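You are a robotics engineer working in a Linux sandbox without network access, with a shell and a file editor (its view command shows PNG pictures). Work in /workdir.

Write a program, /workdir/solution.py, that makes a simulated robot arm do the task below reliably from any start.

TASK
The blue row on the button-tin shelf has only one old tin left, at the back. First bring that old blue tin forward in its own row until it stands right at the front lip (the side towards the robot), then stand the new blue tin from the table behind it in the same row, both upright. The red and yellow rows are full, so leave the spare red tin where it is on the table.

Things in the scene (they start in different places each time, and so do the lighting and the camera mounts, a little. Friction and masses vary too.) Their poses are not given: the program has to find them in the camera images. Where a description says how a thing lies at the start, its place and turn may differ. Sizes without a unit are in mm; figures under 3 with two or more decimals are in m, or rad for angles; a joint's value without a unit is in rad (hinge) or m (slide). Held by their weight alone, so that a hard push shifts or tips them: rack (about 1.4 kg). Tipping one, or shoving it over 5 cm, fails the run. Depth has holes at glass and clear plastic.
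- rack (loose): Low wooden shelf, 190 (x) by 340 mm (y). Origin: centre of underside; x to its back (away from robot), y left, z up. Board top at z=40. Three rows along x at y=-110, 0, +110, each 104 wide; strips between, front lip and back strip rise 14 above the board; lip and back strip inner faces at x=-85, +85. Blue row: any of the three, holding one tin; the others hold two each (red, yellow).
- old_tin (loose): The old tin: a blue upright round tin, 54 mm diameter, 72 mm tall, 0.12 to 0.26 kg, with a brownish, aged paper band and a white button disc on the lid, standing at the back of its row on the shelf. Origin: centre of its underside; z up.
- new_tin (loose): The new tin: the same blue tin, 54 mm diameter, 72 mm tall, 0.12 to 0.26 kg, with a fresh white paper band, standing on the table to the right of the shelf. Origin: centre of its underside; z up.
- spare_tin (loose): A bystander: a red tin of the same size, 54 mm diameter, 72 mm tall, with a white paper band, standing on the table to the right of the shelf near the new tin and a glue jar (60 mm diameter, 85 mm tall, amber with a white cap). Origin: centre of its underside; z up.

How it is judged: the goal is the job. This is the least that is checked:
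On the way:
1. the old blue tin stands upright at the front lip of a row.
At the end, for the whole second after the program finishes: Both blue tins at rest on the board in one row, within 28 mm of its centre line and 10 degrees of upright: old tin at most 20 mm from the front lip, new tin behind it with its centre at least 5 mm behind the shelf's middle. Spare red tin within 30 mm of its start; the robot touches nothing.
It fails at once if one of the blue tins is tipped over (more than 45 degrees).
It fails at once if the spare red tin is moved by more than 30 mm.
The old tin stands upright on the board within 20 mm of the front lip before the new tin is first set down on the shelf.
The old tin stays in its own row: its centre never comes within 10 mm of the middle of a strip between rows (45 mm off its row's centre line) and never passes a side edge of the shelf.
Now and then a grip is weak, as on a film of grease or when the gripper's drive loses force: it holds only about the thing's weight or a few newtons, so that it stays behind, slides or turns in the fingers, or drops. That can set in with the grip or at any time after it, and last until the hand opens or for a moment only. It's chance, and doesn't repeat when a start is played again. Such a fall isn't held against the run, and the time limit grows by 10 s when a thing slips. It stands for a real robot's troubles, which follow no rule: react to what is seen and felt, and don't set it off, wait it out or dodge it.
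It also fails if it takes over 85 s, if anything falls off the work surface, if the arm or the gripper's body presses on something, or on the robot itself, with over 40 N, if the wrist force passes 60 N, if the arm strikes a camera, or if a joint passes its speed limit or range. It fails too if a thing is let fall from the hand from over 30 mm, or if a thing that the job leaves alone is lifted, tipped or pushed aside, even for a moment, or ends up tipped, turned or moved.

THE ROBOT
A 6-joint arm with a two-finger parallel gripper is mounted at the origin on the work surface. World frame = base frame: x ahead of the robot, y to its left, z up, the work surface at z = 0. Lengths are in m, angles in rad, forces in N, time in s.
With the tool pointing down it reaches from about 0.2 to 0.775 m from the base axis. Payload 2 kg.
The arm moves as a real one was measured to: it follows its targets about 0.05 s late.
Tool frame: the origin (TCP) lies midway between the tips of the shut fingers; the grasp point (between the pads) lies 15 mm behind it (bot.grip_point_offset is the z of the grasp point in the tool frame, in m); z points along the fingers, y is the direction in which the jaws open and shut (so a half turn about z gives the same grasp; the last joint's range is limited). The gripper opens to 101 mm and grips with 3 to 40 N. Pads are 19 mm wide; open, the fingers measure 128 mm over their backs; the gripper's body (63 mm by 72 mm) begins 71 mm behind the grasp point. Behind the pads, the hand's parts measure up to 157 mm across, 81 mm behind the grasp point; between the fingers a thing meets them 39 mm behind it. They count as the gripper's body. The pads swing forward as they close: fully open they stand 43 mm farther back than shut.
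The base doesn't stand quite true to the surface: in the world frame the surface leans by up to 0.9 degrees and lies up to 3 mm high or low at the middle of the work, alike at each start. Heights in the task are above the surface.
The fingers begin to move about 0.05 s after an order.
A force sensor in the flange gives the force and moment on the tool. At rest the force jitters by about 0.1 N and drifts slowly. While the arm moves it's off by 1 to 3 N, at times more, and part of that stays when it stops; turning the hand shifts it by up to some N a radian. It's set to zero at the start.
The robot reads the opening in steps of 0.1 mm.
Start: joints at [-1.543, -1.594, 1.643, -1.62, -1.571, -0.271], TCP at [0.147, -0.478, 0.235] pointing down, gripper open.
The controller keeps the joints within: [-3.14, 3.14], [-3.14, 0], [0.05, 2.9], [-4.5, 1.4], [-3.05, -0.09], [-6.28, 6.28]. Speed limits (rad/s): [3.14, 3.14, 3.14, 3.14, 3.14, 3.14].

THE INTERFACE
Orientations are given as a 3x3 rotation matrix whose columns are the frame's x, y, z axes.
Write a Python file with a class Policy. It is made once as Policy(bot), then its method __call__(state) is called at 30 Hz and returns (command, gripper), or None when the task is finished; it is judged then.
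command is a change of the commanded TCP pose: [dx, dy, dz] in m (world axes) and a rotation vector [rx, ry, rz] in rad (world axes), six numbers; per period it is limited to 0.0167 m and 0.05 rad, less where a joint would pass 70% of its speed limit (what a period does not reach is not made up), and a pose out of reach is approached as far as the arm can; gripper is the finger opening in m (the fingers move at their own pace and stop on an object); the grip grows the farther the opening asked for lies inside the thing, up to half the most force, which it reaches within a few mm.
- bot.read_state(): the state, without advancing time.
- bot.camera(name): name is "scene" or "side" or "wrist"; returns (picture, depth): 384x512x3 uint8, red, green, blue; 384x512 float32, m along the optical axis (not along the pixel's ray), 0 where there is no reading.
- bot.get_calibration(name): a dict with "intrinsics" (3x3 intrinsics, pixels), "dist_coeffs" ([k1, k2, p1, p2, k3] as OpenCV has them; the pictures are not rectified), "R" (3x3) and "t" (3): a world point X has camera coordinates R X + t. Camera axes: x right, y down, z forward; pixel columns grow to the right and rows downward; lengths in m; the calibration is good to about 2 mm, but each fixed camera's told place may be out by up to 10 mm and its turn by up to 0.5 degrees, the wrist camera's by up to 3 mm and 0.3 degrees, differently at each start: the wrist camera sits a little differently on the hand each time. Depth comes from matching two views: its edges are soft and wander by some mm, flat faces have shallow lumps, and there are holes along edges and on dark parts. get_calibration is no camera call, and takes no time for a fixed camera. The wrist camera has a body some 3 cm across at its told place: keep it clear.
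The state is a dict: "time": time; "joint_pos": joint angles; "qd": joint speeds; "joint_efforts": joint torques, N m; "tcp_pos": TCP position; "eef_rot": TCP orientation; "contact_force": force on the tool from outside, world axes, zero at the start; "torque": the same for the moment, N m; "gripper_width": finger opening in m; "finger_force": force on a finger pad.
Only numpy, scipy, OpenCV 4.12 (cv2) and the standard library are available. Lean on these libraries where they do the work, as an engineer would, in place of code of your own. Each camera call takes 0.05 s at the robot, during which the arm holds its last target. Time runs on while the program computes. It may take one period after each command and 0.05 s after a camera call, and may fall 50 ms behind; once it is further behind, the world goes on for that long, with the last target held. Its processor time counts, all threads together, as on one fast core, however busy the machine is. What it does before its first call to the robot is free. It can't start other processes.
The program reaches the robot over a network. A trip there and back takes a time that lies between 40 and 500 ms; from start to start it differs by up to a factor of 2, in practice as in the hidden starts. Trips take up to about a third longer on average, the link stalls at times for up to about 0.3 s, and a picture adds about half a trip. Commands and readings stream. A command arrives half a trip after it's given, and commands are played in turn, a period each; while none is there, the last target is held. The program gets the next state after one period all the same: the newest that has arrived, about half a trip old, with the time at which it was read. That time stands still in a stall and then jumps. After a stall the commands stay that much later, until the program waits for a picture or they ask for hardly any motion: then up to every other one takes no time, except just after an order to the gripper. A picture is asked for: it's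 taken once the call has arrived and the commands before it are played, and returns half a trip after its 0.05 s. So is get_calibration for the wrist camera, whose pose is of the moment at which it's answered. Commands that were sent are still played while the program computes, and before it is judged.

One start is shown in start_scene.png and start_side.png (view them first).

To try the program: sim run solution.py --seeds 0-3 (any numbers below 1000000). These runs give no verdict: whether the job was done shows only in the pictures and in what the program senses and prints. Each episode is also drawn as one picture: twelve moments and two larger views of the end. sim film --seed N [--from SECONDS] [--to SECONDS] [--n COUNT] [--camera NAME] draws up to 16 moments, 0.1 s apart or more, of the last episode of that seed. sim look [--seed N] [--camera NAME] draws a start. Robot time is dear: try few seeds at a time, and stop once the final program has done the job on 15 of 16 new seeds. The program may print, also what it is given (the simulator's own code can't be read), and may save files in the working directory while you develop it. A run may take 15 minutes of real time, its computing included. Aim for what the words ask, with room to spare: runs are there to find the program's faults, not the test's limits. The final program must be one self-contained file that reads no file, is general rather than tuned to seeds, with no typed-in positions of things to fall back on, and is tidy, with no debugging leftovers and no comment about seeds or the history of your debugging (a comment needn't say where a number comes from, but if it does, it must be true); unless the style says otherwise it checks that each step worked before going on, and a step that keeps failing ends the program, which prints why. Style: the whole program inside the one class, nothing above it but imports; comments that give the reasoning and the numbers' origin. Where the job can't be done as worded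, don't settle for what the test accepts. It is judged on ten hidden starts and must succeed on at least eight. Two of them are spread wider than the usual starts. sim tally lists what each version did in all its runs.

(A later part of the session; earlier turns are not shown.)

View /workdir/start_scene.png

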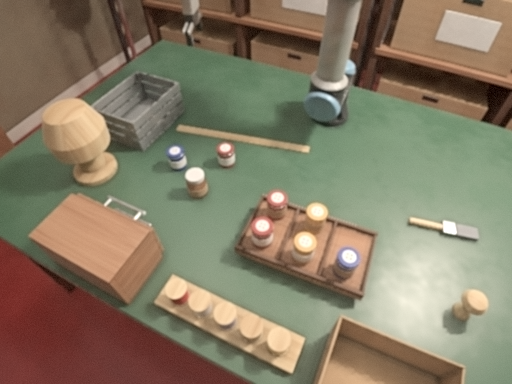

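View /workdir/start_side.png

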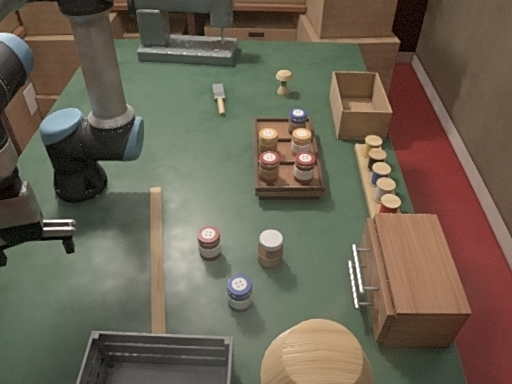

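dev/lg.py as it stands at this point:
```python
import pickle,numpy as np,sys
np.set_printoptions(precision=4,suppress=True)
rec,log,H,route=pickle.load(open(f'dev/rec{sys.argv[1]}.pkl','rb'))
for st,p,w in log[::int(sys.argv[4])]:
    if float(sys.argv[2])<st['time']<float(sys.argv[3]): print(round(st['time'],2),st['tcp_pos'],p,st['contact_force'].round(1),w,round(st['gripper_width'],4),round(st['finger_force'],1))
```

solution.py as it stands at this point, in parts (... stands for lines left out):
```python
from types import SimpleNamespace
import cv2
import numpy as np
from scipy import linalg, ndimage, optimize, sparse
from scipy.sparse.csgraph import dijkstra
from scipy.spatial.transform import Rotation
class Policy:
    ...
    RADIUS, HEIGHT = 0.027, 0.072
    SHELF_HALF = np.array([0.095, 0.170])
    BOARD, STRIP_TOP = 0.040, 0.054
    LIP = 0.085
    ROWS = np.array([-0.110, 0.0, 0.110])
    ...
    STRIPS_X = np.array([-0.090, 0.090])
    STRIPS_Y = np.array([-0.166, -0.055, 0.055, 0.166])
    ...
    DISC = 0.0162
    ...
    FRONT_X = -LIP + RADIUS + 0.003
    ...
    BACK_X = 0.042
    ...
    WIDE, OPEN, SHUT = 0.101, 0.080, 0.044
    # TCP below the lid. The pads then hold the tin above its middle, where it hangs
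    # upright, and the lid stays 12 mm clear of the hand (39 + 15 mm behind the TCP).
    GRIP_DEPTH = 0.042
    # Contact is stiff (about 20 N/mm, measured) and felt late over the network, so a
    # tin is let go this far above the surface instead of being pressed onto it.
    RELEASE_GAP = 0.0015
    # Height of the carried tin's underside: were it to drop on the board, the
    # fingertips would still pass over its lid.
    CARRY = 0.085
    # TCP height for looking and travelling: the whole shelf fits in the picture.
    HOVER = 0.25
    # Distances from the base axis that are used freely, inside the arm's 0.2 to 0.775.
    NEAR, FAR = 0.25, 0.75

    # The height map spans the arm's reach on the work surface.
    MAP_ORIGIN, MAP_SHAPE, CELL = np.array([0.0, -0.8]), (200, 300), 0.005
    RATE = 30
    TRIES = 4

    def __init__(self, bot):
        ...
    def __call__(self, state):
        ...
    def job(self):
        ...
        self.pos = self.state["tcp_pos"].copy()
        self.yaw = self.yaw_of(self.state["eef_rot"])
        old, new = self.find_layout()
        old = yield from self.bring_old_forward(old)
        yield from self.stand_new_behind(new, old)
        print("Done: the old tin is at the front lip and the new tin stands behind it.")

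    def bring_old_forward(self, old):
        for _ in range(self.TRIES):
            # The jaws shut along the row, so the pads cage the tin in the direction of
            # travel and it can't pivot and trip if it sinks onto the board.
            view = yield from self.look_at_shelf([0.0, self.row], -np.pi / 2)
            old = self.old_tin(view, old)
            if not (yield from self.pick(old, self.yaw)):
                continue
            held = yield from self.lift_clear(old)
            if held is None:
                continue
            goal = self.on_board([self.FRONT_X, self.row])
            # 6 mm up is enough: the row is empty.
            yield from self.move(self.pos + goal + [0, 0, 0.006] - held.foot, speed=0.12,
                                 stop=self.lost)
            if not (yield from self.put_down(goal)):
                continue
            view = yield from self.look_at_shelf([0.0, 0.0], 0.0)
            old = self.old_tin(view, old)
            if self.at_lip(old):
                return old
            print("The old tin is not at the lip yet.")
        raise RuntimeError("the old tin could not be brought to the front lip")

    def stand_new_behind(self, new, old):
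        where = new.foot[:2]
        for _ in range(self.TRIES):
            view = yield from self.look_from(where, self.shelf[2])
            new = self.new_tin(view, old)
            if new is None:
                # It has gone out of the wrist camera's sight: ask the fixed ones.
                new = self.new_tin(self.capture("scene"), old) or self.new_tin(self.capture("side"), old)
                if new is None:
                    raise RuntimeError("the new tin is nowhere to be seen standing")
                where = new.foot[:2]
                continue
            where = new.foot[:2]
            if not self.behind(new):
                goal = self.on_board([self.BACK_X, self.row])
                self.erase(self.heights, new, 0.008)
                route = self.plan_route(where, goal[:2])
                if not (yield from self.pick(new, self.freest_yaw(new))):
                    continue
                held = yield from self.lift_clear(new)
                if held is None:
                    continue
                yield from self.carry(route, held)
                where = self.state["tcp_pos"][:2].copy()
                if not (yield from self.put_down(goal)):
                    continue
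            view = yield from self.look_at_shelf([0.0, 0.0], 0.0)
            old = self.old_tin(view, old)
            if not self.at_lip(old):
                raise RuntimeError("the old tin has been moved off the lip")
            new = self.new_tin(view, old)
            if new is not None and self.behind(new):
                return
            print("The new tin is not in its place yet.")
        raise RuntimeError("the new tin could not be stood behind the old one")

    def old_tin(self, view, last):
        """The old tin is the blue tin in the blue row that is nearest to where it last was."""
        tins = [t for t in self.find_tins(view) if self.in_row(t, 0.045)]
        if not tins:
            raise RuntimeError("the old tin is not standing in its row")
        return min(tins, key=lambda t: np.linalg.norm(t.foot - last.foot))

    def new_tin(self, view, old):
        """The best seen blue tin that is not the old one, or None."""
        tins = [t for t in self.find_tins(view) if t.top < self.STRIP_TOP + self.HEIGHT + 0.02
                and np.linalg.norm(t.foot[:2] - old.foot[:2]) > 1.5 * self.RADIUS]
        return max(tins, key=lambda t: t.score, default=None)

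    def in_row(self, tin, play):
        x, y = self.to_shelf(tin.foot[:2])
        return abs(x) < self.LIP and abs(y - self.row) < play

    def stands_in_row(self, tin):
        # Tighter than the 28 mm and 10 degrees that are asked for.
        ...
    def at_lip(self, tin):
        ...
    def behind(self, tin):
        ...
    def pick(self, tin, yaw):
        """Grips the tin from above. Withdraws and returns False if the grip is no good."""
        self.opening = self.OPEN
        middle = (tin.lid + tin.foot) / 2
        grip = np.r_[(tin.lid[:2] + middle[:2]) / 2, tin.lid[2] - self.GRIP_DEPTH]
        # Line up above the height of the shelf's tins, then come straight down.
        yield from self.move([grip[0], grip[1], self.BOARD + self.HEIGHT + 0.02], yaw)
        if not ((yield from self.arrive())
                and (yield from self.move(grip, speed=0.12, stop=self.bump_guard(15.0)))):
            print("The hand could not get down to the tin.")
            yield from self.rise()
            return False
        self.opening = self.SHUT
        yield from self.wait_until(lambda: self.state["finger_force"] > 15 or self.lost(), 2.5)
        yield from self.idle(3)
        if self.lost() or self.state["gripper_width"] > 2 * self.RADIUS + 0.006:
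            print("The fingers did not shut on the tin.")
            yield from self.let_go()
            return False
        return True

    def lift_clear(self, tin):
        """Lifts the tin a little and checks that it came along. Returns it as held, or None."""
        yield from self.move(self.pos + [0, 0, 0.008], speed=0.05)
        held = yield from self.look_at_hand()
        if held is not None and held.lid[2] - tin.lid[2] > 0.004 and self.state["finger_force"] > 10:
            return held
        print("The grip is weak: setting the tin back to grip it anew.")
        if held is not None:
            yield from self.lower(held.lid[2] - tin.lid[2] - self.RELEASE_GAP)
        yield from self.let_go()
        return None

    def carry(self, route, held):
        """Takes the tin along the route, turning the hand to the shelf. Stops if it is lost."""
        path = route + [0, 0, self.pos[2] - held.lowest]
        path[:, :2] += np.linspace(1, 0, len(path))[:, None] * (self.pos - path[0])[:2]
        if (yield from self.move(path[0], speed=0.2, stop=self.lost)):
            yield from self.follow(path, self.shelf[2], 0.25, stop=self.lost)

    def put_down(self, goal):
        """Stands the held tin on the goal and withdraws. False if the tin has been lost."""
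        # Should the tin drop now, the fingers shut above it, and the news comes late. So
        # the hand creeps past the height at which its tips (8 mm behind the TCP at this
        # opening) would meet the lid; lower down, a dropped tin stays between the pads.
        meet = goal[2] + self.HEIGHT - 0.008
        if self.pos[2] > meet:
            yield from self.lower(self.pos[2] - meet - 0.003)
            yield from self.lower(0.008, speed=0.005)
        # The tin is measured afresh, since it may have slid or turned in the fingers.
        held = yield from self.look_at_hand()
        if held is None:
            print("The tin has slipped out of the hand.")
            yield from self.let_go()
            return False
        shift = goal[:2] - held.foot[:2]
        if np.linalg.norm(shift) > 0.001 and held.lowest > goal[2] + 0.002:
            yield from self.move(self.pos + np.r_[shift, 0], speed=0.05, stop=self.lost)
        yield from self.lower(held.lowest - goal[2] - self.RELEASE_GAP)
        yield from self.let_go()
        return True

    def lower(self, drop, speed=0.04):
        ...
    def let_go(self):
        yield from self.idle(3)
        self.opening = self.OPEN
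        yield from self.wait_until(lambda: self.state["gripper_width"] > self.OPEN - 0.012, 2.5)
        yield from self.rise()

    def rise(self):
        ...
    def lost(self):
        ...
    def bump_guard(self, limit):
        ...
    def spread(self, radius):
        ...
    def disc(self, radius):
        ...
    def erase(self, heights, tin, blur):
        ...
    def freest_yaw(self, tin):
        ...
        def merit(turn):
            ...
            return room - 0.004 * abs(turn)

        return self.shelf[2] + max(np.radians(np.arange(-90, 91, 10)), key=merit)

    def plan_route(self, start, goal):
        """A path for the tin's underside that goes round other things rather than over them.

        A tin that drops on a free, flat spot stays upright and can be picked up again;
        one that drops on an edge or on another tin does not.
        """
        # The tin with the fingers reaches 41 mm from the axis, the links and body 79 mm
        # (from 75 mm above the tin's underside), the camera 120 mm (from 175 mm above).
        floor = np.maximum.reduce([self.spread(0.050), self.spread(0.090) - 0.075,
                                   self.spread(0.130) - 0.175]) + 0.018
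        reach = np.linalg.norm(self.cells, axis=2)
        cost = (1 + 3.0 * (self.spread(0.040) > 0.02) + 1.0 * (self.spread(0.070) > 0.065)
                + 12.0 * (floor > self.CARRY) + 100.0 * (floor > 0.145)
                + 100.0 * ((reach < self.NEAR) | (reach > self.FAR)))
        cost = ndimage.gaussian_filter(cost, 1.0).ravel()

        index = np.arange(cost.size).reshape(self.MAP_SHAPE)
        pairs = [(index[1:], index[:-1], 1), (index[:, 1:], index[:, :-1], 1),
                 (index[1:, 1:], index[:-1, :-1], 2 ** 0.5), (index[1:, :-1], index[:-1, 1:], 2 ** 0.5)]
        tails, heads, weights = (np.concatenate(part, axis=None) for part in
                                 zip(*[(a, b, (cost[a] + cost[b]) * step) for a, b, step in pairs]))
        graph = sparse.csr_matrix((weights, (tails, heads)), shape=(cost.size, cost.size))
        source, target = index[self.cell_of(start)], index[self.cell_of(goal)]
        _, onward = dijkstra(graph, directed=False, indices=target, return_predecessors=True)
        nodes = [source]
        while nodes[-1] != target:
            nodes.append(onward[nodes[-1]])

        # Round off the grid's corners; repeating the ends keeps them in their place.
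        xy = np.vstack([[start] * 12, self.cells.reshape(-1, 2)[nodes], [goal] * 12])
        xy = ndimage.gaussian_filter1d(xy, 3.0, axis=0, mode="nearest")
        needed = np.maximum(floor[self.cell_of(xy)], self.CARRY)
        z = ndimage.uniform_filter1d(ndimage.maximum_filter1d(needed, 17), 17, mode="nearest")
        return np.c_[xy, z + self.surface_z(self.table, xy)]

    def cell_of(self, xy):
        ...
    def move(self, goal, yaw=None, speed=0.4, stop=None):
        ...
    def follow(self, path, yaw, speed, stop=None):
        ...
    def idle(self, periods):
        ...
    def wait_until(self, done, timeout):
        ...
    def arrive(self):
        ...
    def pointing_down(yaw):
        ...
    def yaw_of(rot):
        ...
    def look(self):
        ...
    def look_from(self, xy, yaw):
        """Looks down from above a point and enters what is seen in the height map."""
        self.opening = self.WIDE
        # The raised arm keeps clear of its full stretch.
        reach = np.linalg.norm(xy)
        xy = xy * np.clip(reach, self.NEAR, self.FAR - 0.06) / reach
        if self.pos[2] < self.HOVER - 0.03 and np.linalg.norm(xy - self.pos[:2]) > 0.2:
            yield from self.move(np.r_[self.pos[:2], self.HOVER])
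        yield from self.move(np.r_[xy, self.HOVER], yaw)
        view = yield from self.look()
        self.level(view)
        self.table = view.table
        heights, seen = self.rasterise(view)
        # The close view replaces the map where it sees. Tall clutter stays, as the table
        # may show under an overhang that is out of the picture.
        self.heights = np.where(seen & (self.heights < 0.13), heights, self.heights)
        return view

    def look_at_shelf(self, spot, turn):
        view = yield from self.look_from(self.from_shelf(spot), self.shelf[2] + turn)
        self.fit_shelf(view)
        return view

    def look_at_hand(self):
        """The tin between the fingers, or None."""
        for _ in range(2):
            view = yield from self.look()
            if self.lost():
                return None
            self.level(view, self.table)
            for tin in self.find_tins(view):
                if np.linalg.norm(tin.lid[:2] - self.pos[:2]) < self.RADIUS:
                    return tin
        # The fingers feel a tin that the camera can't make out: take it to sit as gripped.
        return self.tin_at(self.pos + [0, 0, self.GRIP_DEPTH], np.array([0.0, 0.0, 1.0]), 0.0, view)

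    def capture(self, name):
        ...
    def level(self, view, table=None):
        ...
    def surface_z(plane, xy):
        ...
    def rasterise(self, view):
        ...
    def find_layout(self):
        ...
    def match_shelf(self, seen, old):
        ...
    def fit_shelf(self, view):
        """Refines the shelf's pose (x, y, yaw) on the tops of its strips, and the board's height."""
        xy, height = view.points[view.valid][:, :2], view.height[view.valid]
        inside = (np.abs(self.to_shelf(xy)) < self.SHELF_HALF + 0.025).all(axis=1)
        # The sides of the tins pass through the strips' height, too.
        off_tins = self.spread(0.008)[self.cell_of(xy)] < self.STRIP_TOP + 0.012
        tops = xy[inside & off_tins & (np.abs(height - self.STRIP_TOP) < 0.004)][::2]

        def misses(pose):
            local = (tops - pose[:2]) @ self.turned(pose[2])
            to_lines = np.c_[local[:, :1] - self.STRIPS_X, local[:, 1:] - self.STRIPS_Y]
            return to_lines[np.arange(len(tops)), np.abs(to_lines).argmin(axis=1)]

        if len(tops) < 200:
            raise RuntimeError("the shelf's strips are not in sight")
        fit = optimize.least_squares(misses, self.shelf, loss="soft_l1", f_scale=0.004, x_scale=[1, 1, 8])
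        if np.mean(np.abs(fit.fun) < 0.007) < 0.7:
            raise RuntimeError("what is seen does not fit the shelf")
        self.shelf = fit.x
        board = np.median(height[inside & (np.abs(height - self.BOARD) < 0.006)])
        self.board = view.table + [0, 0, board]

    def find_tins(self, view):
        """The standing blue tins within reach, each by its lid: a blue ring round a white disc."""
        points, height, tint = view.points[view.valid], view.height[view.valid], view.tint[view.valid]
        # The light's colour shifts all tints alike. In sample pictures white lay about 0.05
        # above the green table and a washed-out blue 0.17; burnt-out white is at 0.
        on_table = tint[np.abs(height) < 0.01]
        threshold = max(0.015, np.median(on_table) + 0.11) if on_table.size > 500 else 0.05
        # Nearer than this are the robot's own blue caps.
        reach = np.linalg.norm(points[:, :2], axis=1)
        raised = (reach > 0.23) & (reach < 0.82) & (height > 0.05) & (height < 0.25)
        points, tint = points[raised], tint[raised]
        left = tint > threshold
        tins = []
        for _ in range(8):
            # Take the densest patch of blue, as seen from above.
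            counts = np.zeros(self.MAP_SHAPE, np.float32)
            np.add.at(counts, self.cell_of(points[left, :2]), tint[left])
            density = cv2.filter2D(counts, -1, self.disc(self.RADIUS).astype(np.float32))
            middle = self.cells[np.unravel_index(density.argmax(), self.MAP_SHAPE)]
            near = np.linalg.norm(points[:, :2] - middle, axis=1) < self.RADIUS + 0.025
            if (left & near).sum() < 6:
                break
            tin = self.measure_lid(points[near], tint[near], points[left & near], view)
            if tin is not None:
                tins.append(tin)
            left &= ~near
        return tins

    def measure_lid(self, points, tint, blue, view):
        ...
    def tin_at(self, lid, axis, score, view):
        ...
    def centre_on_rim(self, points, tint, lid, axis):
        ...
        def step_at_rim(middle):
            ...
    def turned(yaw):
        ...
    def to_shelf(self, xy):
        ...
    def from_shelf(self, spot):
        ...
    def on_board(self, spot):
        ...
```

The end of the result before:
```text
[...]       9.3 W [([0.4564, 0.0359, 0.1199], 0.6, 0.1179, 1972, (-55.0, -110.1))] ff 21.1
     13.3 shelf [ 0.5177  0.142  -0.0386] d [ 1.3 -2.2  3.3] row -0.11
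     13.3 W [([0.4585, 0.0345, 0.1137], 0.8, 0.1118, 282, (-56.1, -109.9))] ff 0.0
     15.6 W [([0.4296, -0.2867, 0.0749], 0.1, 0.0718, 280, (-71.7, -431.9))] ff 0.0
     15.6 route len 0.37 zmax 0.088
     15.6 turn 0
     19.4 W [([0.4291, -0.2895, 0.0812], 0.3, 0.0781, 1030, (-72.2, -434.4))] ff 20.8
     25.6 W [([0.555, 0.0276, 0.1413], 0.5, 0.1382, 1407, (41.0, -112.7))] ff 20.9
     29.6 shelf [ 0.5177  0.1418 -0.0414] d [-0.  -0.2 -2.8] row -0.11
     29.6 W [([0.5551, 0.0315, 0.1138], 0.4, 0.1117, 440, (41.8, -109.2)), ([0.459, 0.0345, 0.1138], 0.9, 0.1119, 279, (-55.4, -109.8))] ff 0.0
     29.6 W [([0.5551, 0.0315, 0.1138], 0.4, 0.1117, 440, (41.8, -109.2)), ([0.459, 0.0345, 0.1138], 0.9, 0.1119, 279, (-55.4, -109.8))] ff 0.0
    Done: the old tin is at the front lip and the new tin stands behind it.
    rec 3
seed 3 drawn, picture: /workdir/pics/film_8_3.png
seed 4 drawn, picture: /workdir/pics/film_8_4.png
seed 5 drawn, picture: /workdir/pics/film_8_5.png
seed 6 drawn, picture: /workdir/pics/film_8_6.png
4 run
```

```bash
cd /workdir; python3 - <<'E'
s=open('solution.py').read()
a="(height > 0.05) & (height < 0.25)"
assert a in s
s=s.replace(a,"(height > self.STRIP_TOP + 0.008) & (height < 0.25)")
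s=s.replace("# Nearer than this are the robot's own blue caps.","# Nearer than this are the robot's own blue caps; lower are the shelf's shiny strips.")
open('solution.py','w').write(s)
E
cat > dev/fault.txt <<'E'

_Q = Policy
class Policy(_Q):
    phase=None; n=0; fired=False
    def carry(s,route,held):
        s.phase='carry'; s.mid=route[len(route)//2]
        yield from super().carry(route,held)
        s.phase='down'
    def __call__(s,st):
        r=super().__call__(st)
        if r is None: return r
        mode=int(abs(s.shelf[1])*1e4)%1 if False else MODE
        if not s.fired:
            if mode=='mid' and s.phase=='carry' and np.linalg.norm(s.pos[:2]-s.mid[:2])<.02: s.fired=True
            if mode=='down' and s.phase=='down' and s.pos[2]<s.on_board([0,0])[2]+.070: s.fired=True
            if s.fired: s.n=8; s.say('FAULT',s.pos)
        if s.n: s.n-=1; return r[0],0.057
        return r
E
for m in mid:7 down:8; do (cat solution.py dev/wrap.txt dev/fault.txt; echo "MODE='${m%:*}'") > dev/flt.py; sim run dev/flt.py --seeds ${m#*:}; done
```

```text
seed 7: ran (26.49 s, 1.03 s of it while the program computed)
  peaks (forces smoothed over 0.04 s; joint_speed as a share of its limit): {'wrist_N': 4.18, 'joint_speed': 0.38}
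  printed:
      0.3 F [([0.6345, 0.1475, 0.1126], 0.0, 0.1125, 21), ([0.3882, -0.2323, 0.0714], 0.0, 0.0707, 10)] ff 0.0
      0.6 F [([0.3895, -0.2394, 0.0747], 0.0, 0.0721, 28), ([0.6321, 0.1438, 0.1158], 0.0, 0.1134, 8)] ff 0.0
      4.2 shelf [ 0.5933  0.1411 -0.0868] d [  5.8  -1.4 -17. ] row 0.0
      4.2 W [([0.6382, 0.1445, 0.1111], 0.7, 0.1122, 359, (45.1, 6.6))] ff 0.0
      7.4 W [([0.6369, 0.1434, 0.1185], 0.7, 0.1195, 2028, (43.5, 7.0))] ff 21.7
      9.3 W [([0.5382, 0.145, 0.1166], 0.7, 0.1181, 2059, (-55.0, 0.0))] ff 21.7
     13.4 shelf [ 0.5931  0.1395 -0.0856] d [-0.2 -1.6  1.2] row 0.0
     13.4 W [([0.5381, 0.1435, 0.1108], 0.6, 0.1122, 303, (-55.7, -1.0))] ff 0.0
     15.5 W [([0.3927, -0.2406, 0.0712], 0.7, 0.0722, 330, (-167.1, -395.0))] ff 0.0
     15.5 route len 0.65 zmax 0.084
     15.5 turn 0
     19.2 W [([0.393, -0.2414, 0.0787], 0.6, 0.0797, 2106, (-167.6, -396.5))] ff 21.0
     21.6 FAULT [ 0.6645 -0.1     0.1147]
    The tin has slipped out of the hand.
     24.7 W [([0.5371, 0.1431, 0.1112], 1.3, 0.112, 107, (-55.2, 0.1))] ff 0.0
     24.9 F [([0.5353, 0.1494, 0.1134], 0.0, 0.1132, 16, (-58.4, 4.9))] ff 0.0
     25.1 F [([0.5312, 0.1425, 0.1168], 0.0, 0.1146, 7, (-61.9, -2.2))] ff 0.0
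    Stopped: the new tin is nowhere to be seen standing
    rec 6
seed 7 drawn, picture: /workdir/pics/film_9_7.png
1 run
seed 8: ran (30.37 s, 1.26 s of it while the program computed)
  peaks (forces smoothed over 0.04 s; joint_speed as a share of its limit): {'wrist_N': 14.49, 'joint_speed': 0.37}
  printed:
      0.4 F [([0.619, 0.0952, 0.1057], 0.0, 0.1115, 17)] ff 0.0
      0.8 F [([0.4523, -0.2597, 0.0719], 0.0, 0.0717, 24), ([0.6109, 0.0841, 0.1104], 0.0, 0.1123, 9)] ff 0.0
      4.3 shelf [0.5591 0.096  0.0817] d [-8.4 13.5 46.8] row 0.0
      4.3 W [([0.6104, 0.0994, 0.1096], 0.4, 0.113, 409, (51.7, -0.4))] ff 0.0
      7.8 W [([0.6093, 0.0989, 0.1178], 0.6, 0.1212, 2107, (50.3, -0.4))] ff 21.2
      9.8 W [([0.5043, 0.0908, 0.1147], 0.6, 0.1183, 2093, (-55.0, 0.0))] ff 21.2
     14.0 shelf [0.5592 0.0928 0.0828] d [ 0.1 -3.2  1.1] row 0.0
     14.0 W [([0.5036, 0.0883, 0.1092], 0.3, 0.1129, 328, (-56.1, 0.2)), ([0.4507, -0.2481, 0.0713], 4.7, 0.0732, 54, (-136.0, -336.7))] ff 0.0
     16.1 W [([0.4523, -0.2496, 0.0698], 0.3, 0.0727, 323, (-134.9, -332.8))] ff 0.0
     16.1 route len 0.64 zmax 0.082
     16.1 turn 0
     19.9 W [([0.4522, -0.2505, 0.0783], 0.6, 0.0812, 2001, (-135.8, -333.5))] ff 21.1
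     24.0 FAULT [0.6011 0.0963 0.1059]
    The tin has slipped out of the hand.
     27.8 W [([0.589, 0.0945, 0.1096], 0.7, 0.1129, 366, (29.0, -0.2)), ([0.5026, 0.0886, 0.1097], 1.6, 0.1133, 258, (-58.8, 0.5))] ff 0.0
     28.8 shelf [0.5592 0.0929 0.0818] d [ 0.   0.1 -1. ] row 0.0
     28.8 W [([0.5887, 0.0943, 0.1093], 0.2, 0.1129, 486, (29.3, -1.2)), ([0.5033, 0.0884, 0.1093], 1.0, 0.1132, 327, (-57.4, -0.1))] ff 0.0
     28.8 W [([0.5887, 0.0943, 0.1093], 0.2, 0.1129, 486, (29.3, -1.2)), ([0.5033, 0.0884, 0.1093], 1.0, 0.1132, 327, (-57.4, -0.1))] ff 0.0
    Done: the old tin is at the front lip and the new tin stands behind it.
    rec 7
seed 8 drawn, picture: /workdir/pics/film_10_8.png
1 run
```

```bash
cd /workdir; sim film --seed 7 --from 21.4 --to 22.9 --n 16 --camera wrist; sim film --seed 8 --from 23.9 --to 25.4 --n 16 --camera wrist;  python3 dev/lg.py 7 23.8 25.6 2; ls pics
```

```text
picture: /workdir/pics/part_0_7.png
picture: /workdir/pics/part_1_8.png
23.88 [0.6128 0.0973 0.1101] [0.6011 0.0963 0.1096] [ 7.2  0.4 -2.7] 0.044 0.0533 21.2
23.95 [0.6061 0.097  0.1101] [0.6011 0.0963 0.1081] [ 7.   0.3 -1.9] 0.044 0.0533 21.2
23.99 [0.6035 0.0967 0.1102] [0.6011 0.0963 0.1059] [ 7.1  0.2 -2. ] 0.044 0.0533 21.2
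24.07 [0.6013 0.0964 0.1102] [0.6011 0.0963 0.1043] [ 8.1  0.4 -2.3] 0.044 0.0533 21.2
24.14 [0.6009 0.0963 0.1101] [0.6011 0.0963 0.1038] [ 8.2  0.8 -2. ] 0.044 0.0533 21.2
24.21 [0.6009 0.0963 0.1098] [0.6011 0.0963 0.1038] [ 8.2  0.9 -2.2] 0.044 0.0533 21.2
24.28 [0.601  0.0963 0.1085] [0.6011 0.0963 0.1038] [ 8.5  0.9 -1.6] 0.044 0.0533 21.2
24.34 [0.601  0.0963 0.1066] [0.6011 0.0963 0.1037] [ 7.9  0.7 -1.8] 0.044 0.0533 21.2
24.38 [0.601  0.0963 0.1054] [0.6011 0.0963 0.1037] [ 7.5  0.8 -0. ] 0.044 0.0565 0.0
24.43 [0.601  0.0963 0.1043] [0.6011 0.0963 0.1035] [ 7.9  0.7 -0.1] 0.044 0.057 0.0
24.54 [0.601  0.0963 0.1037] [0.6011 0.0963 0.1033] [7.7 0.7 0.3] 0.044 0.057 0.0
24.62 [0.6011 0.0963 0.1037] [0.6011 0.0963 0.103 ] [8.4 0.7 0.4] 0.044 0.0565 0.0
24.63 [0.6011 0.0963 0.1038] [0.6011 0.0963 0.1027] [8.1 0.9 0.1] 0.044 0.055 0.0
24.73 [0.6012 0.0961 0.1038] [0.6011 0.0963 0.1026] [ 7.4 -1.6  5.8] 0.044 0.0443 2.5
24.77 [0.6013 0.0961 0.104 ] [0.6011 0.0963 0.1029] [ 7.5 -0.6  4.4] 0.044 0.0441 1.9
24.86 [0.6013 0.0961 0.1039] [0.6011 0.0963 0.1037] [ 6.9 -0.6  7.2] 0.044 0.0441 3.3
24.93 [0.6014 0.0961 0.1038] [0.6011 0.0963 0.1045] [ 5.6 -0.5  9.6] 0.044 0.0441 4.8
24.99 [0.6015 0.0961 0.1038] [0.6011 0.0963 0.1048] [ 5.5 -0.3 12.8] 0.044 0.0441 6.2
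25.08 [0.6016 0.0961 0.1038] [0.6011 0.0963 0.1048] [ 4.7 -0.1 14.4] 0.044 0.0441 7.1
25.14 [0.6015 0.0961 0.1038] [0.6011 0.0963 0.1048] [ 5.5 -0.3 10.4] 0.044 0.0441 5.2
25.2 [0.6013 0.0961 0.104 ] [0.6011 0.0963 0.1048] [ 7.2 -0.3  3.7] 0.044 0.0441 1.8
25.28 [0.6011 0.0962 0.1044] [0.6011 0.0963 0.1048] [8.2 0.8 0.5] 0.044 0.0439 0.0
film_10_8.png
film_2_0.png
film_4_1.png
film_4_2.png
film_8_3.png
film_8_4.png
film_8_5.png
film_8_6.png
film_9_7.png
look_1.png
look_2.png
look_3.png
look_4.png
look_5.png
look_6.png
look_7.png
look_8.png
look_9.png
part_0_7.png
part_1_8.png
```

View /workdir/pics/part_0_7.png

View /workdir/pics/film_9_7.png

View /workdir/pics/part_1_8.png

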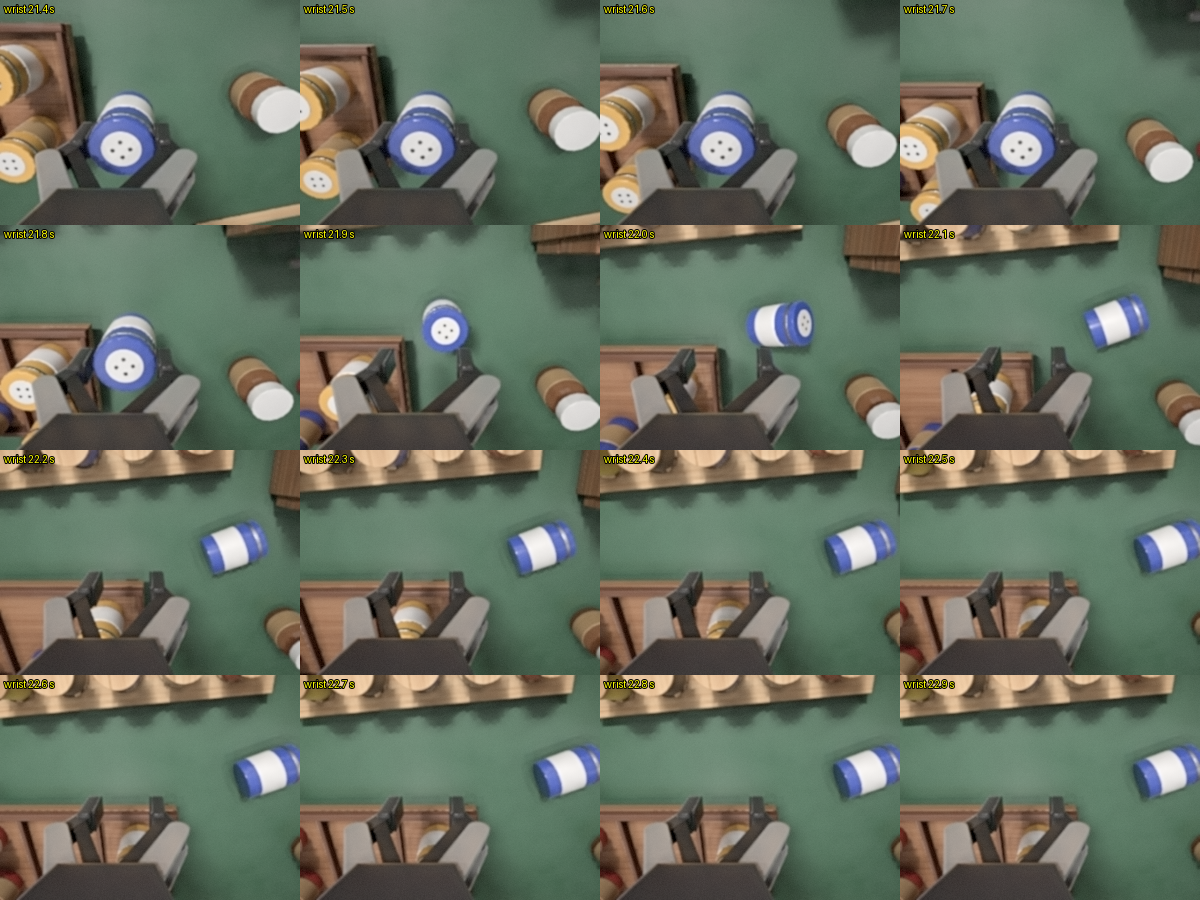

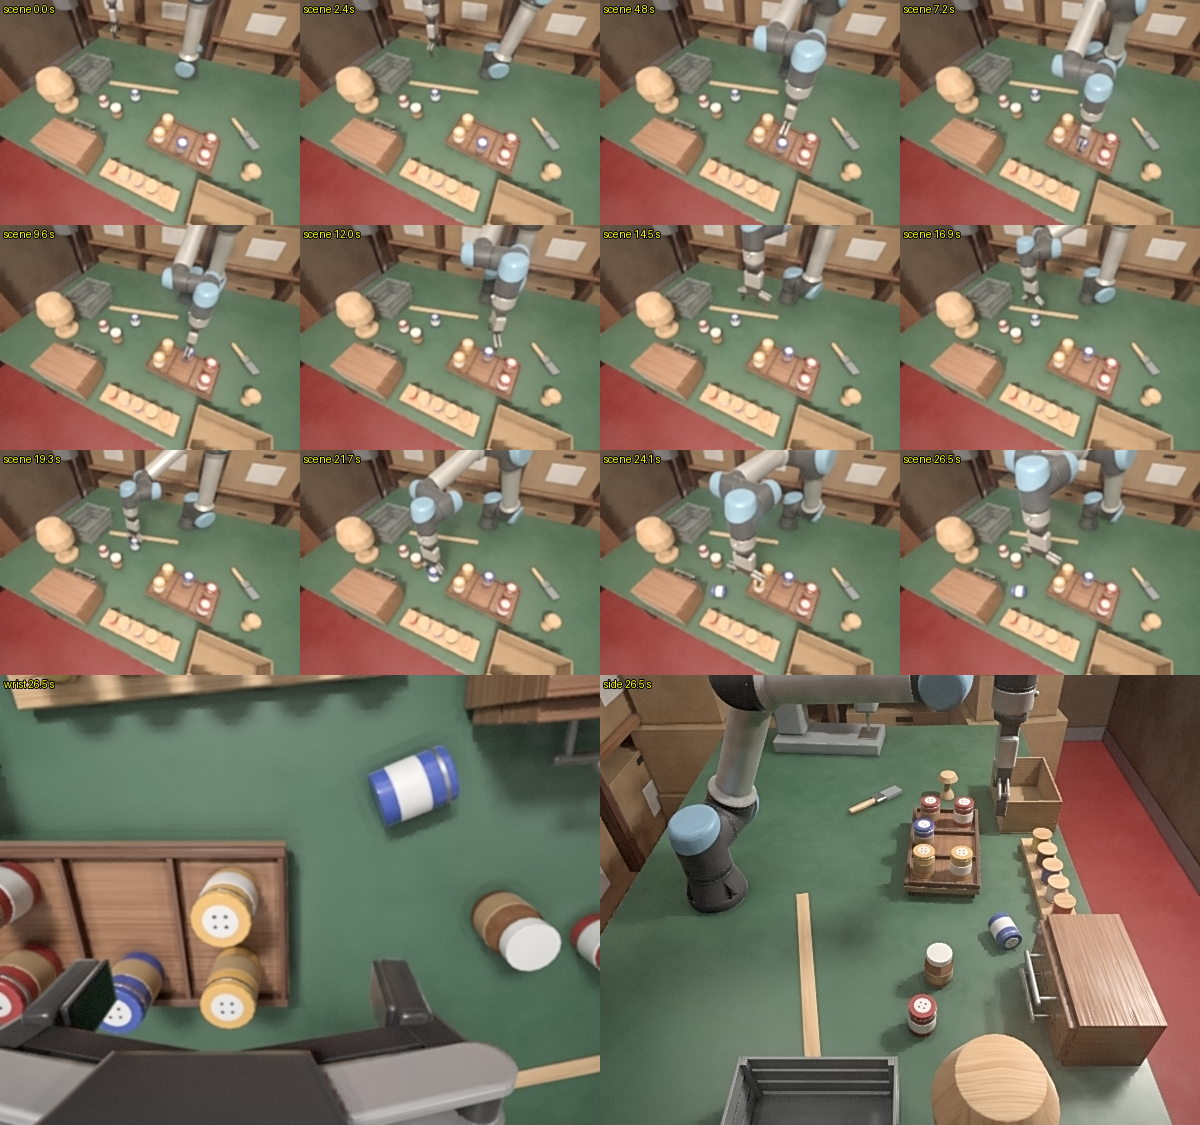

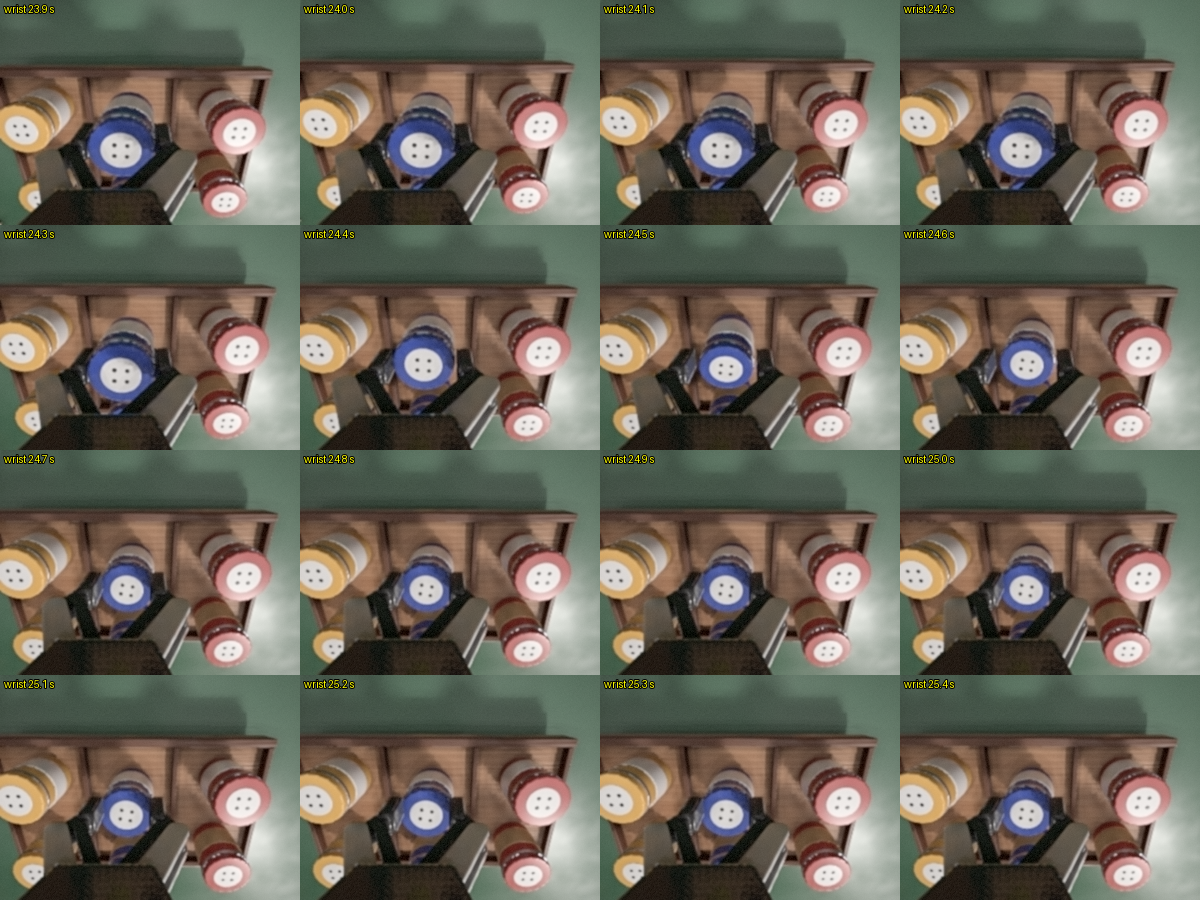

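```bash
cd /workdir; cat > dev/fx.py <<'E'
import pickle,cv2,numpy as np,sys,time
sys.path.insert(0,'.');from solution import Policy
np.set_printoptions(precision=3,suppress=True,linewidth=200)
out=[]
for i in sys.argv[1:]:
    rec,log,H,route=pickle.load(open(f'dev/rec{i}.pkl','rb'))
    cal={r[1]:r[2] for r in rec[::-1] if r[0]=='cal'};cams=[r for r in rec if r[0]=='cam']
    class B:
        k=0
        def camera(s,n): s.k+=1;return cams[s.k-1][2]
        def get_calibration(s,n): return cal[n]
        def read_state(s): return cams[s.k-1][3]
    b=B();p=Policy(b);p.state=log[0][0];old,new=p.find_layout();b.k=0
    row=[]
    for n in('scene','side'):
        v=p.capture(n);ts=p.find_tins(v)
        print(i,n,[(t.lid,round(t.top,3),round(t.score,1)) for t in ts])
        for t in (old,new):
            c=cal[n];u=cv2.projectPoints(t.lid[None],cv2.Rodrigues(c['R'])[0],c['t'],c['intrinsics'],c['dist_coeffs'])[0].ravel().astype(int)
            sl=np.s_[u[1]-18:u[1]+22,u[0]-20:u[0]+20]
            hv=cv2.applyColorMap(np.clip(v.height[sl]/.13*255,0,255).astype(np.uint8),cv2.COLORMAP_TURBO)*v.valid[sl][...,None]
            row+=[cams[b.k-1][2][0][sl][...,::-1],hv]
    out.append(np.hstack(row))
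cv2.imwrite('dev/o.png',cv2.resize(np.vstack(out),None,fx=4,fy=4,interpolation=0))
E
OPENBLAS_NUM_THREADS=1 python3 dev/fx.py 0 1 2 3 4 5 6 7
```

View /workdir/dev/o.png

```text
0 scene [(array([0.673, 0.176, 0.105]), np.float64(0.112), np.float64(17.5)), (array([ 0.532, -0.301,  0.064]), np.float64(0.073), np.float64(10.6))]
0 side [(array([ 0.53 , -0.305,  0.067]), np.float64(0.07), np.float64(30.2)), (array([0.672, 0.166, 0.106]), np.float64(0.112), np.float64(8.2))]
1 scene [(array([0.556, 0.086, 0.11 ]), np.float64(0.112), np.float64(13.8)), (array([ 0.627, -0.243,  0.067]), np.float64(0.07), np.float64(13.9))]
1 side [(array([ 0.634, -0.245,  0.073]), np.float64(0.071), np.float64(10.2)), (array([0.564, 0.079, 0.116]), np.float64(0.115), np.float64(5.6))]
2 scene [(array([ 0.694, -0.021,  0.114]), np.float64(0.113), np.float64(16.6)), (array([ 0.488, -0.312,  0.073]), np.float64(0.071), np.float64(4.7))]
2 side [(array([ 0.491, -0.307,  0.067]), np.float64(0.071), np.float64(30.1)), (array([ 0.697, -0.021,  0.109]), np.float64(0.113), np.float64(15.1))]
3 scene [(array([ 0.438, -0.284,  0.071]), np.float64(0.072), np.float64(7.3)), (array([0.559, 0.039, 0.112]), np.float64(0.112), np.float64(9.3))]
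3 side [(array([ 0.434, -0.275,  0.07 ]), np.float64(0.074), np.float64(34.4)), (array([0.561, 0.049, 0.11 ]), np.float64(0.114), np.float64(7.4))]
4 scene [(array([0.519, 0.112, 0.113]), np.float64(0.111), np.float64(14.2)), (array([ 0.409, -0.133,  0.075]), np.float64(0.072), np.float64(8.6))]
4 side [(array([0.513, 0.117, 0.116]), np.float64(0.114), np.float64(8.1)), (array([ 0.4  , -0.13 ,  0.073]), np.float64(0.072), np.float64(7.2))]
5 scene [(array([0.517, 0.043, 0.107]), np.float64(0.113), np.float64(11.9)), (array([ 0.585, -0.344,  0.071]), np.float64(0.074), np.float64(8.5))]
5 side [(array([ 0.587, -0.345,  0.069]), np.float64(0.071), np.float64(33.7)), (array([0.521, 0.038, 0.104]), np.float64(0.111), np.float64(13.9))]
6 scene [(array([0.634, 0.148, 0.113]), np.float64(0.113), np.float64(21.7)), (array([ 0.388, -0.232,  0.071]), np.float64(0.071), np.float64(11.0))]
6 side [(array([ 0.39 , -0.239,  0.075]), np.float64(0.072), np.float64(28.1)), (array([0.632, 0.144, 0.116]), np.float64(0.113), np.float64(8.9))]
7 scene [(array([0.619, 0.095, 0.106]), np.float64(0.111), np.float64(17.4))]
7 side [(array([ 0.452, -0.26 ,  0.072]), np.float64(0.072), np.float64(24.3)), (array([0.611, 0.084, 0.11 ]), np.float64(0.112), np.float64(9.5))]
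```

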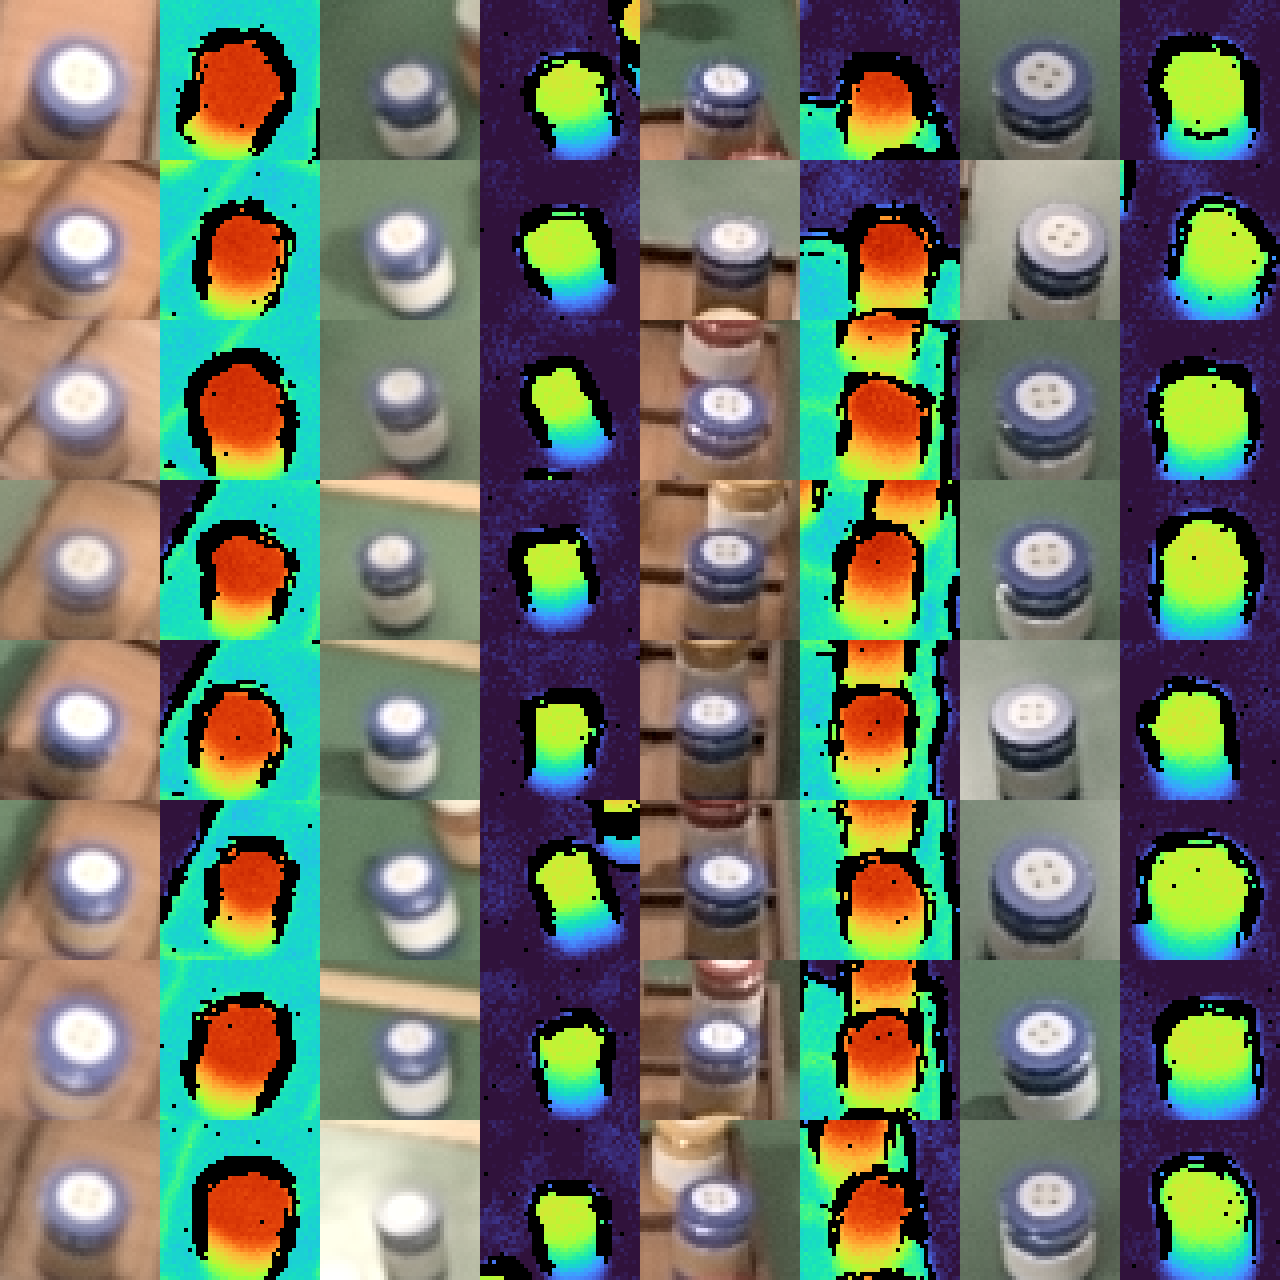

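```bash
cd /workdir; python3 - <<'E'
s=open('solution.py').read()
def rep(a,b):
    global s
    assert s.count(a)==1,a
    s=s.replace(a,b)
a=s.index("    def bring_old_forward");b=s.index("    def in_row")
s=s[:a]+'''    def bring_old_forward(self, old):
        for _ in range(self.TRIES):
            # The jaws shut along the row, so the pads cage the tin in the direction of
            # travel and it can't pivot and trip if it sinks onto the board.
            old = yield from self.seek_old(old, self.row, -np.pi / 2)
            held = yield from self.pick(old, self.yaw)
            if held is None:
                continue
            goal = self.on_board([self.FRONT_X, self.row])
            # 6 mm up is enough: the row is empty.
            yield from self.move(self.pos + goal + [0, 0, 0.006] - held.foot, speed=0.12,
                                 stop=self.lost)
            if not (yield from self.put_down(goal)):
                continue
            # This look also gives the shelf's pose at the turn the new tin is set down with.
            old = yield from self.seek_old(old, 0.0, 0.0)
            if self.at_lip(old):
                return old
            print("The old tin is not at the lip yet.")
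        raise RuntimeError("the old tin could not be brought to the front lip")

    def stand_new_behind(self, new, old):
        new = yield from self.seek_new(new.foot[:2], old)
        for _ in range(self.TRIES):
            where = new.foot[:2]
            goal = self.on_board([self.BACK_X, self.row])
            self.erase(self.heights, new, 0.008)
            route = self.plan_route(where, goal[:2])
            held = yield from self.pick(new, self.freest_yaw(new))
            if held is not None:
                yield from self.carry(route, held)
                # If it was lost on the way, this is about where that was noticed.
                where = self.state["tcp_pos"][:2].copy()
                yield from self.put_down(goal)
            new = yield from self.seek_new(where, old)
            if self.behind(new):
                # The whole shelf once more, in case it or the old tin has been shifted.
                old = yield from self.seek_old(old, 0.0, 0.0)
                if not self.at_lip(old):
                    raise RuntimeError("the old tin has been moved off the lip")
                if self.behind(new):
                    return
            print("The new tin is not in its place yet.")
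        raise RuntimeError("the new tin could not be stood behind the old one")

    def seek_old(self, last, y, turn):
        """Measures the shelf, and the blue tin in its row nearest to where the old one was."""
        for aside in self.VIEWPOINTS:
            view = yield from self.look_from(self.from_shelf([0.0, y]) + aside, self.shelf[2] + turn)
            if self.fit_shelf(view):
                # 45 mm is as far off its row's centre line as the old tin may get.
                tins = [t for t in self.find_tins(view) if self.in_row(t, 0.045)]
                if tins:
                    return min(tins, key=lambda t: np.linalg.norm(t.foot - last.foot))
        raise RuntimeError("the shelf with the old tin standing in its row is not to be seen")

    def seek_new(self, where, old):
        """Measures the blue tin that is not the old one, looking first where it should be."""
        def other_tin(view):
            tins = [t for t in self.find_tins(view) if t.top < self.STRIP_TOP + self.HEIGHT + 0.02
                    and np.linalg.norm(t.foot[:2] - old.foot[:2]) > 1.5 * self.RADIUS]
            return max(tins, key=lambda t: t.score, default=None)

        for aside in self.VIEWPOINTS:
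            tin = other_tin((yield from self.look_from(where + aside, self.shelf[2])))
            # A tin at the edge of the picture may be half hidden: go over it and look again.
            if tin is not None and np.linalg.norm(tin.foot[:2] - where) < 0.08:
                return tin
            tin = tin or other_tin(self.capture("scene")) or other_tin(self.capture("side"))
            if tin is not None:
                where = tin.foot[:2]
        raise RuntimeError("the new tin is nowhere to be seen standing")

'''+s[b:]
a=s.index("    def look_at_shelf");b=s.index("    def look_at_hand")
s=s[:a]+s[b:]
rep('''Withdraws and returns False if the grip is no good."""''','''Returns it as held, or withdraws and returns None."""''')
rep('Grips the tin from above.','Grips the tin and lifts it a little.')
rep('''            yield from self.rise()
            return False
''','''            yield from self.rise()
            return None
''')
rep('''            yield from self.let_go()
            return False
        return True

    def lift_clear(self, tin):
        """Lifts the tin a little and checks that it came along. Returns it as held, or None."""
''','''            yield from self.let_go()
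            return None

        # A sound grip (about 20 N) takes the tin along; a weak one leaves it behind.
''')
rep('''        """Refines the shelf's pose (x, y, yaw) on the tops of its strips, and the board's height."""''',
'''        """Refines the shelf's pose (x, y, yaw) on the tops of its strips. False if they don't fit."""''')
rep('''            raise RuntimeError("the shelf's strips are not in sight")''','''            return False''')
rep('''            raise RuntimeError("what is seen does not fit the shelf")''','''            return False''')
rep('''        self.board = view.table + [0, 0, board]
''','''        self.board = view.table + [0, 0, board]
        return True
''')
rep('''    # Height of the carried tin's underside: were it to drop on the board, the
    # fingertips would still pass over its lid.
    CARRY = 0.085
''','''    # The carried tin's underside over the table or the board. The pads overlap it by
    # 34 mm, so were it to drop, it falls little and the fingertips still clear its lid.
    CARRY = 0.045
''')
rep('''    # Distances from the base axis''','''    # Glare can blot out a lid, but it moves with the camera: steps aside for another look.
    VIEWPOINTS = np.array([[0.0, 0.0], [0.02, 0.07], [0.02, -0.07]])
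    # Distances from the base axis''')
rep("NEAR, FAR = 0.25, 0.75","NEAR, FAR = 0.25, 0.765")
rep("self.FAR - 0.06","self.FAR - 0.07")
rep('''        A tin that drops on a free, flat spot stays upright and can be picked up again;
        one that drops on an edge or on another tin does not.
''','''        A tin that drops on a free, flat spot has a fair chance to stay upright and be picked
        up again; one that drops on an edge or on another tin has not.
''')
rep('''        cost = (1 + 3.0 * (self.spread(0.040) > 0.02) + 1.0 * (self.spread(0.070) > 0.065)
                + 12.0 * (floor > self.CARRY) + 100.0 * (floor > 0.145)
''','''        over_shelf = self.BOARD + self.CARRY
        # Dearer in turn: close by something, over an edge, over a tin, over tall clutter
        # or out of reach.
        cost = (1 + 1.5 * (self.spread(0.070) > 0.025) + 3.0 * (self.spread(0.045) > 0.025)
                + 12.0 * (floor > over_shelf) + 100.0 * (floor > 0.145)
''')
rep('''        needed = np.maximum(floor[self.cell_of(xy)], self.CARRY)
        z = ndimage.uniform_filter1d(ndimage.maximum_filter1d(needed, 17), 17, mode="nearest")
''','''        ground = self.spread(0.045).clip(max=self.BOARD)
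        needed = np.maximum(floor, ground + self.CARRY)[self.cell_of(xy)]
        # Ramps that are nowhere lower than needed.
        z = ndimage.uniform_filter1d(ndimage.maximum_filter1d(needed, 15), 15, mode="nearest")
''')
rep("self.shelf[2], 0.25, stop","self.shelf[2], 0.2, stop")
rep("meet - 0.003)","meet - 0.005)")
rep("self.lower(0.008, speed=0.005)","self.lower(0.009, speed=0.005)")
open('solution.py','w').write(s)
w=open('dev/wrap.txt').read()
w=w.replace("super().fit_shelf(v); s.say(","r=super().fit_shelf(v); s.say(r,").replace("'row',s.row)","'row',s.row); return r")
open('dev/wrap.txt','w').write(w)
E
cat > dev/rt.py <<'E'
import pickle,cv2,numpy as np,sys,time
sys.path.insert(0,'.');from solution import Policy
out=[]
for i in sys.argv[1:]:
    rec,log,H,route=pickle.load(open(f'dev/rec{i}.pkl','rb'))
    p=Policy(None);p.heights=H.copy();p.table=np.zeros(3)
    g=route[-1,:2];p.heights[np.linalg.norm(p.cells-g,axis=2)<.04]=.04
    r=p.plan_route(route[0,:2],g)
    m=cv2.resize(cv2.applyColorMap(np.clip(H/.2*255,0,255).astype(np.uint8),cv2.COLORMAP_TURBO),None,fx=2,fy=2,interpolation=0)
    for q in r: cv2.circle(m,tuple(((q[[1,0]]-[-.8,0])/.0025).astype(int).tolist()),1,(255,255,255) if q[2]<.06 else (255,0,255) if q[2]<.09 else (0,0,255))
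    out.append(m[80:384,60:540]);print(i,r[:,2].min(),r[-1,2],r[:,2].max(),np.linalg.norm(np.diff(r,axis=0),axis=1).sum())
while len(out)%4: out.append(out[0]*0)
cv2.imwrite('dev/o.png',np.vstack([np.hstack(out[k:k+4]) for k in range(0,len(out),4)]))
E
python3 dev/rt.py 0 1 2 3 4 5 6 7
```

View /workdir/dev/o.png

```text
0 0.04869237542152405 0.08500000089406967 0.08500000089406967 0.9228555388991546
1 0.04825149103999138 0.08500000089406967 0.08500000089406967 0.46780821636907954
2 0.048692964017391205 0.08500000089406967 0.13169610500335693 0.5413662521282847
3 0.04848701134324074 0.08500000089406967 0.08500000089406967 0.36891162521621573
4 0.048653531819581985 0.08500000089406967 0.08500000089406967 0.29807651018114806
5 0.04834108054637909 0.08500000089406967 0.08500000089406967 0.42113921650635777
6 0.04862039536237717 0.08500000089406967 0.08500000089406967 0.6562475616515657
7 0.047765735536813736 0.12063471972942352 0.12063471972942352 0.7137739270783414
```

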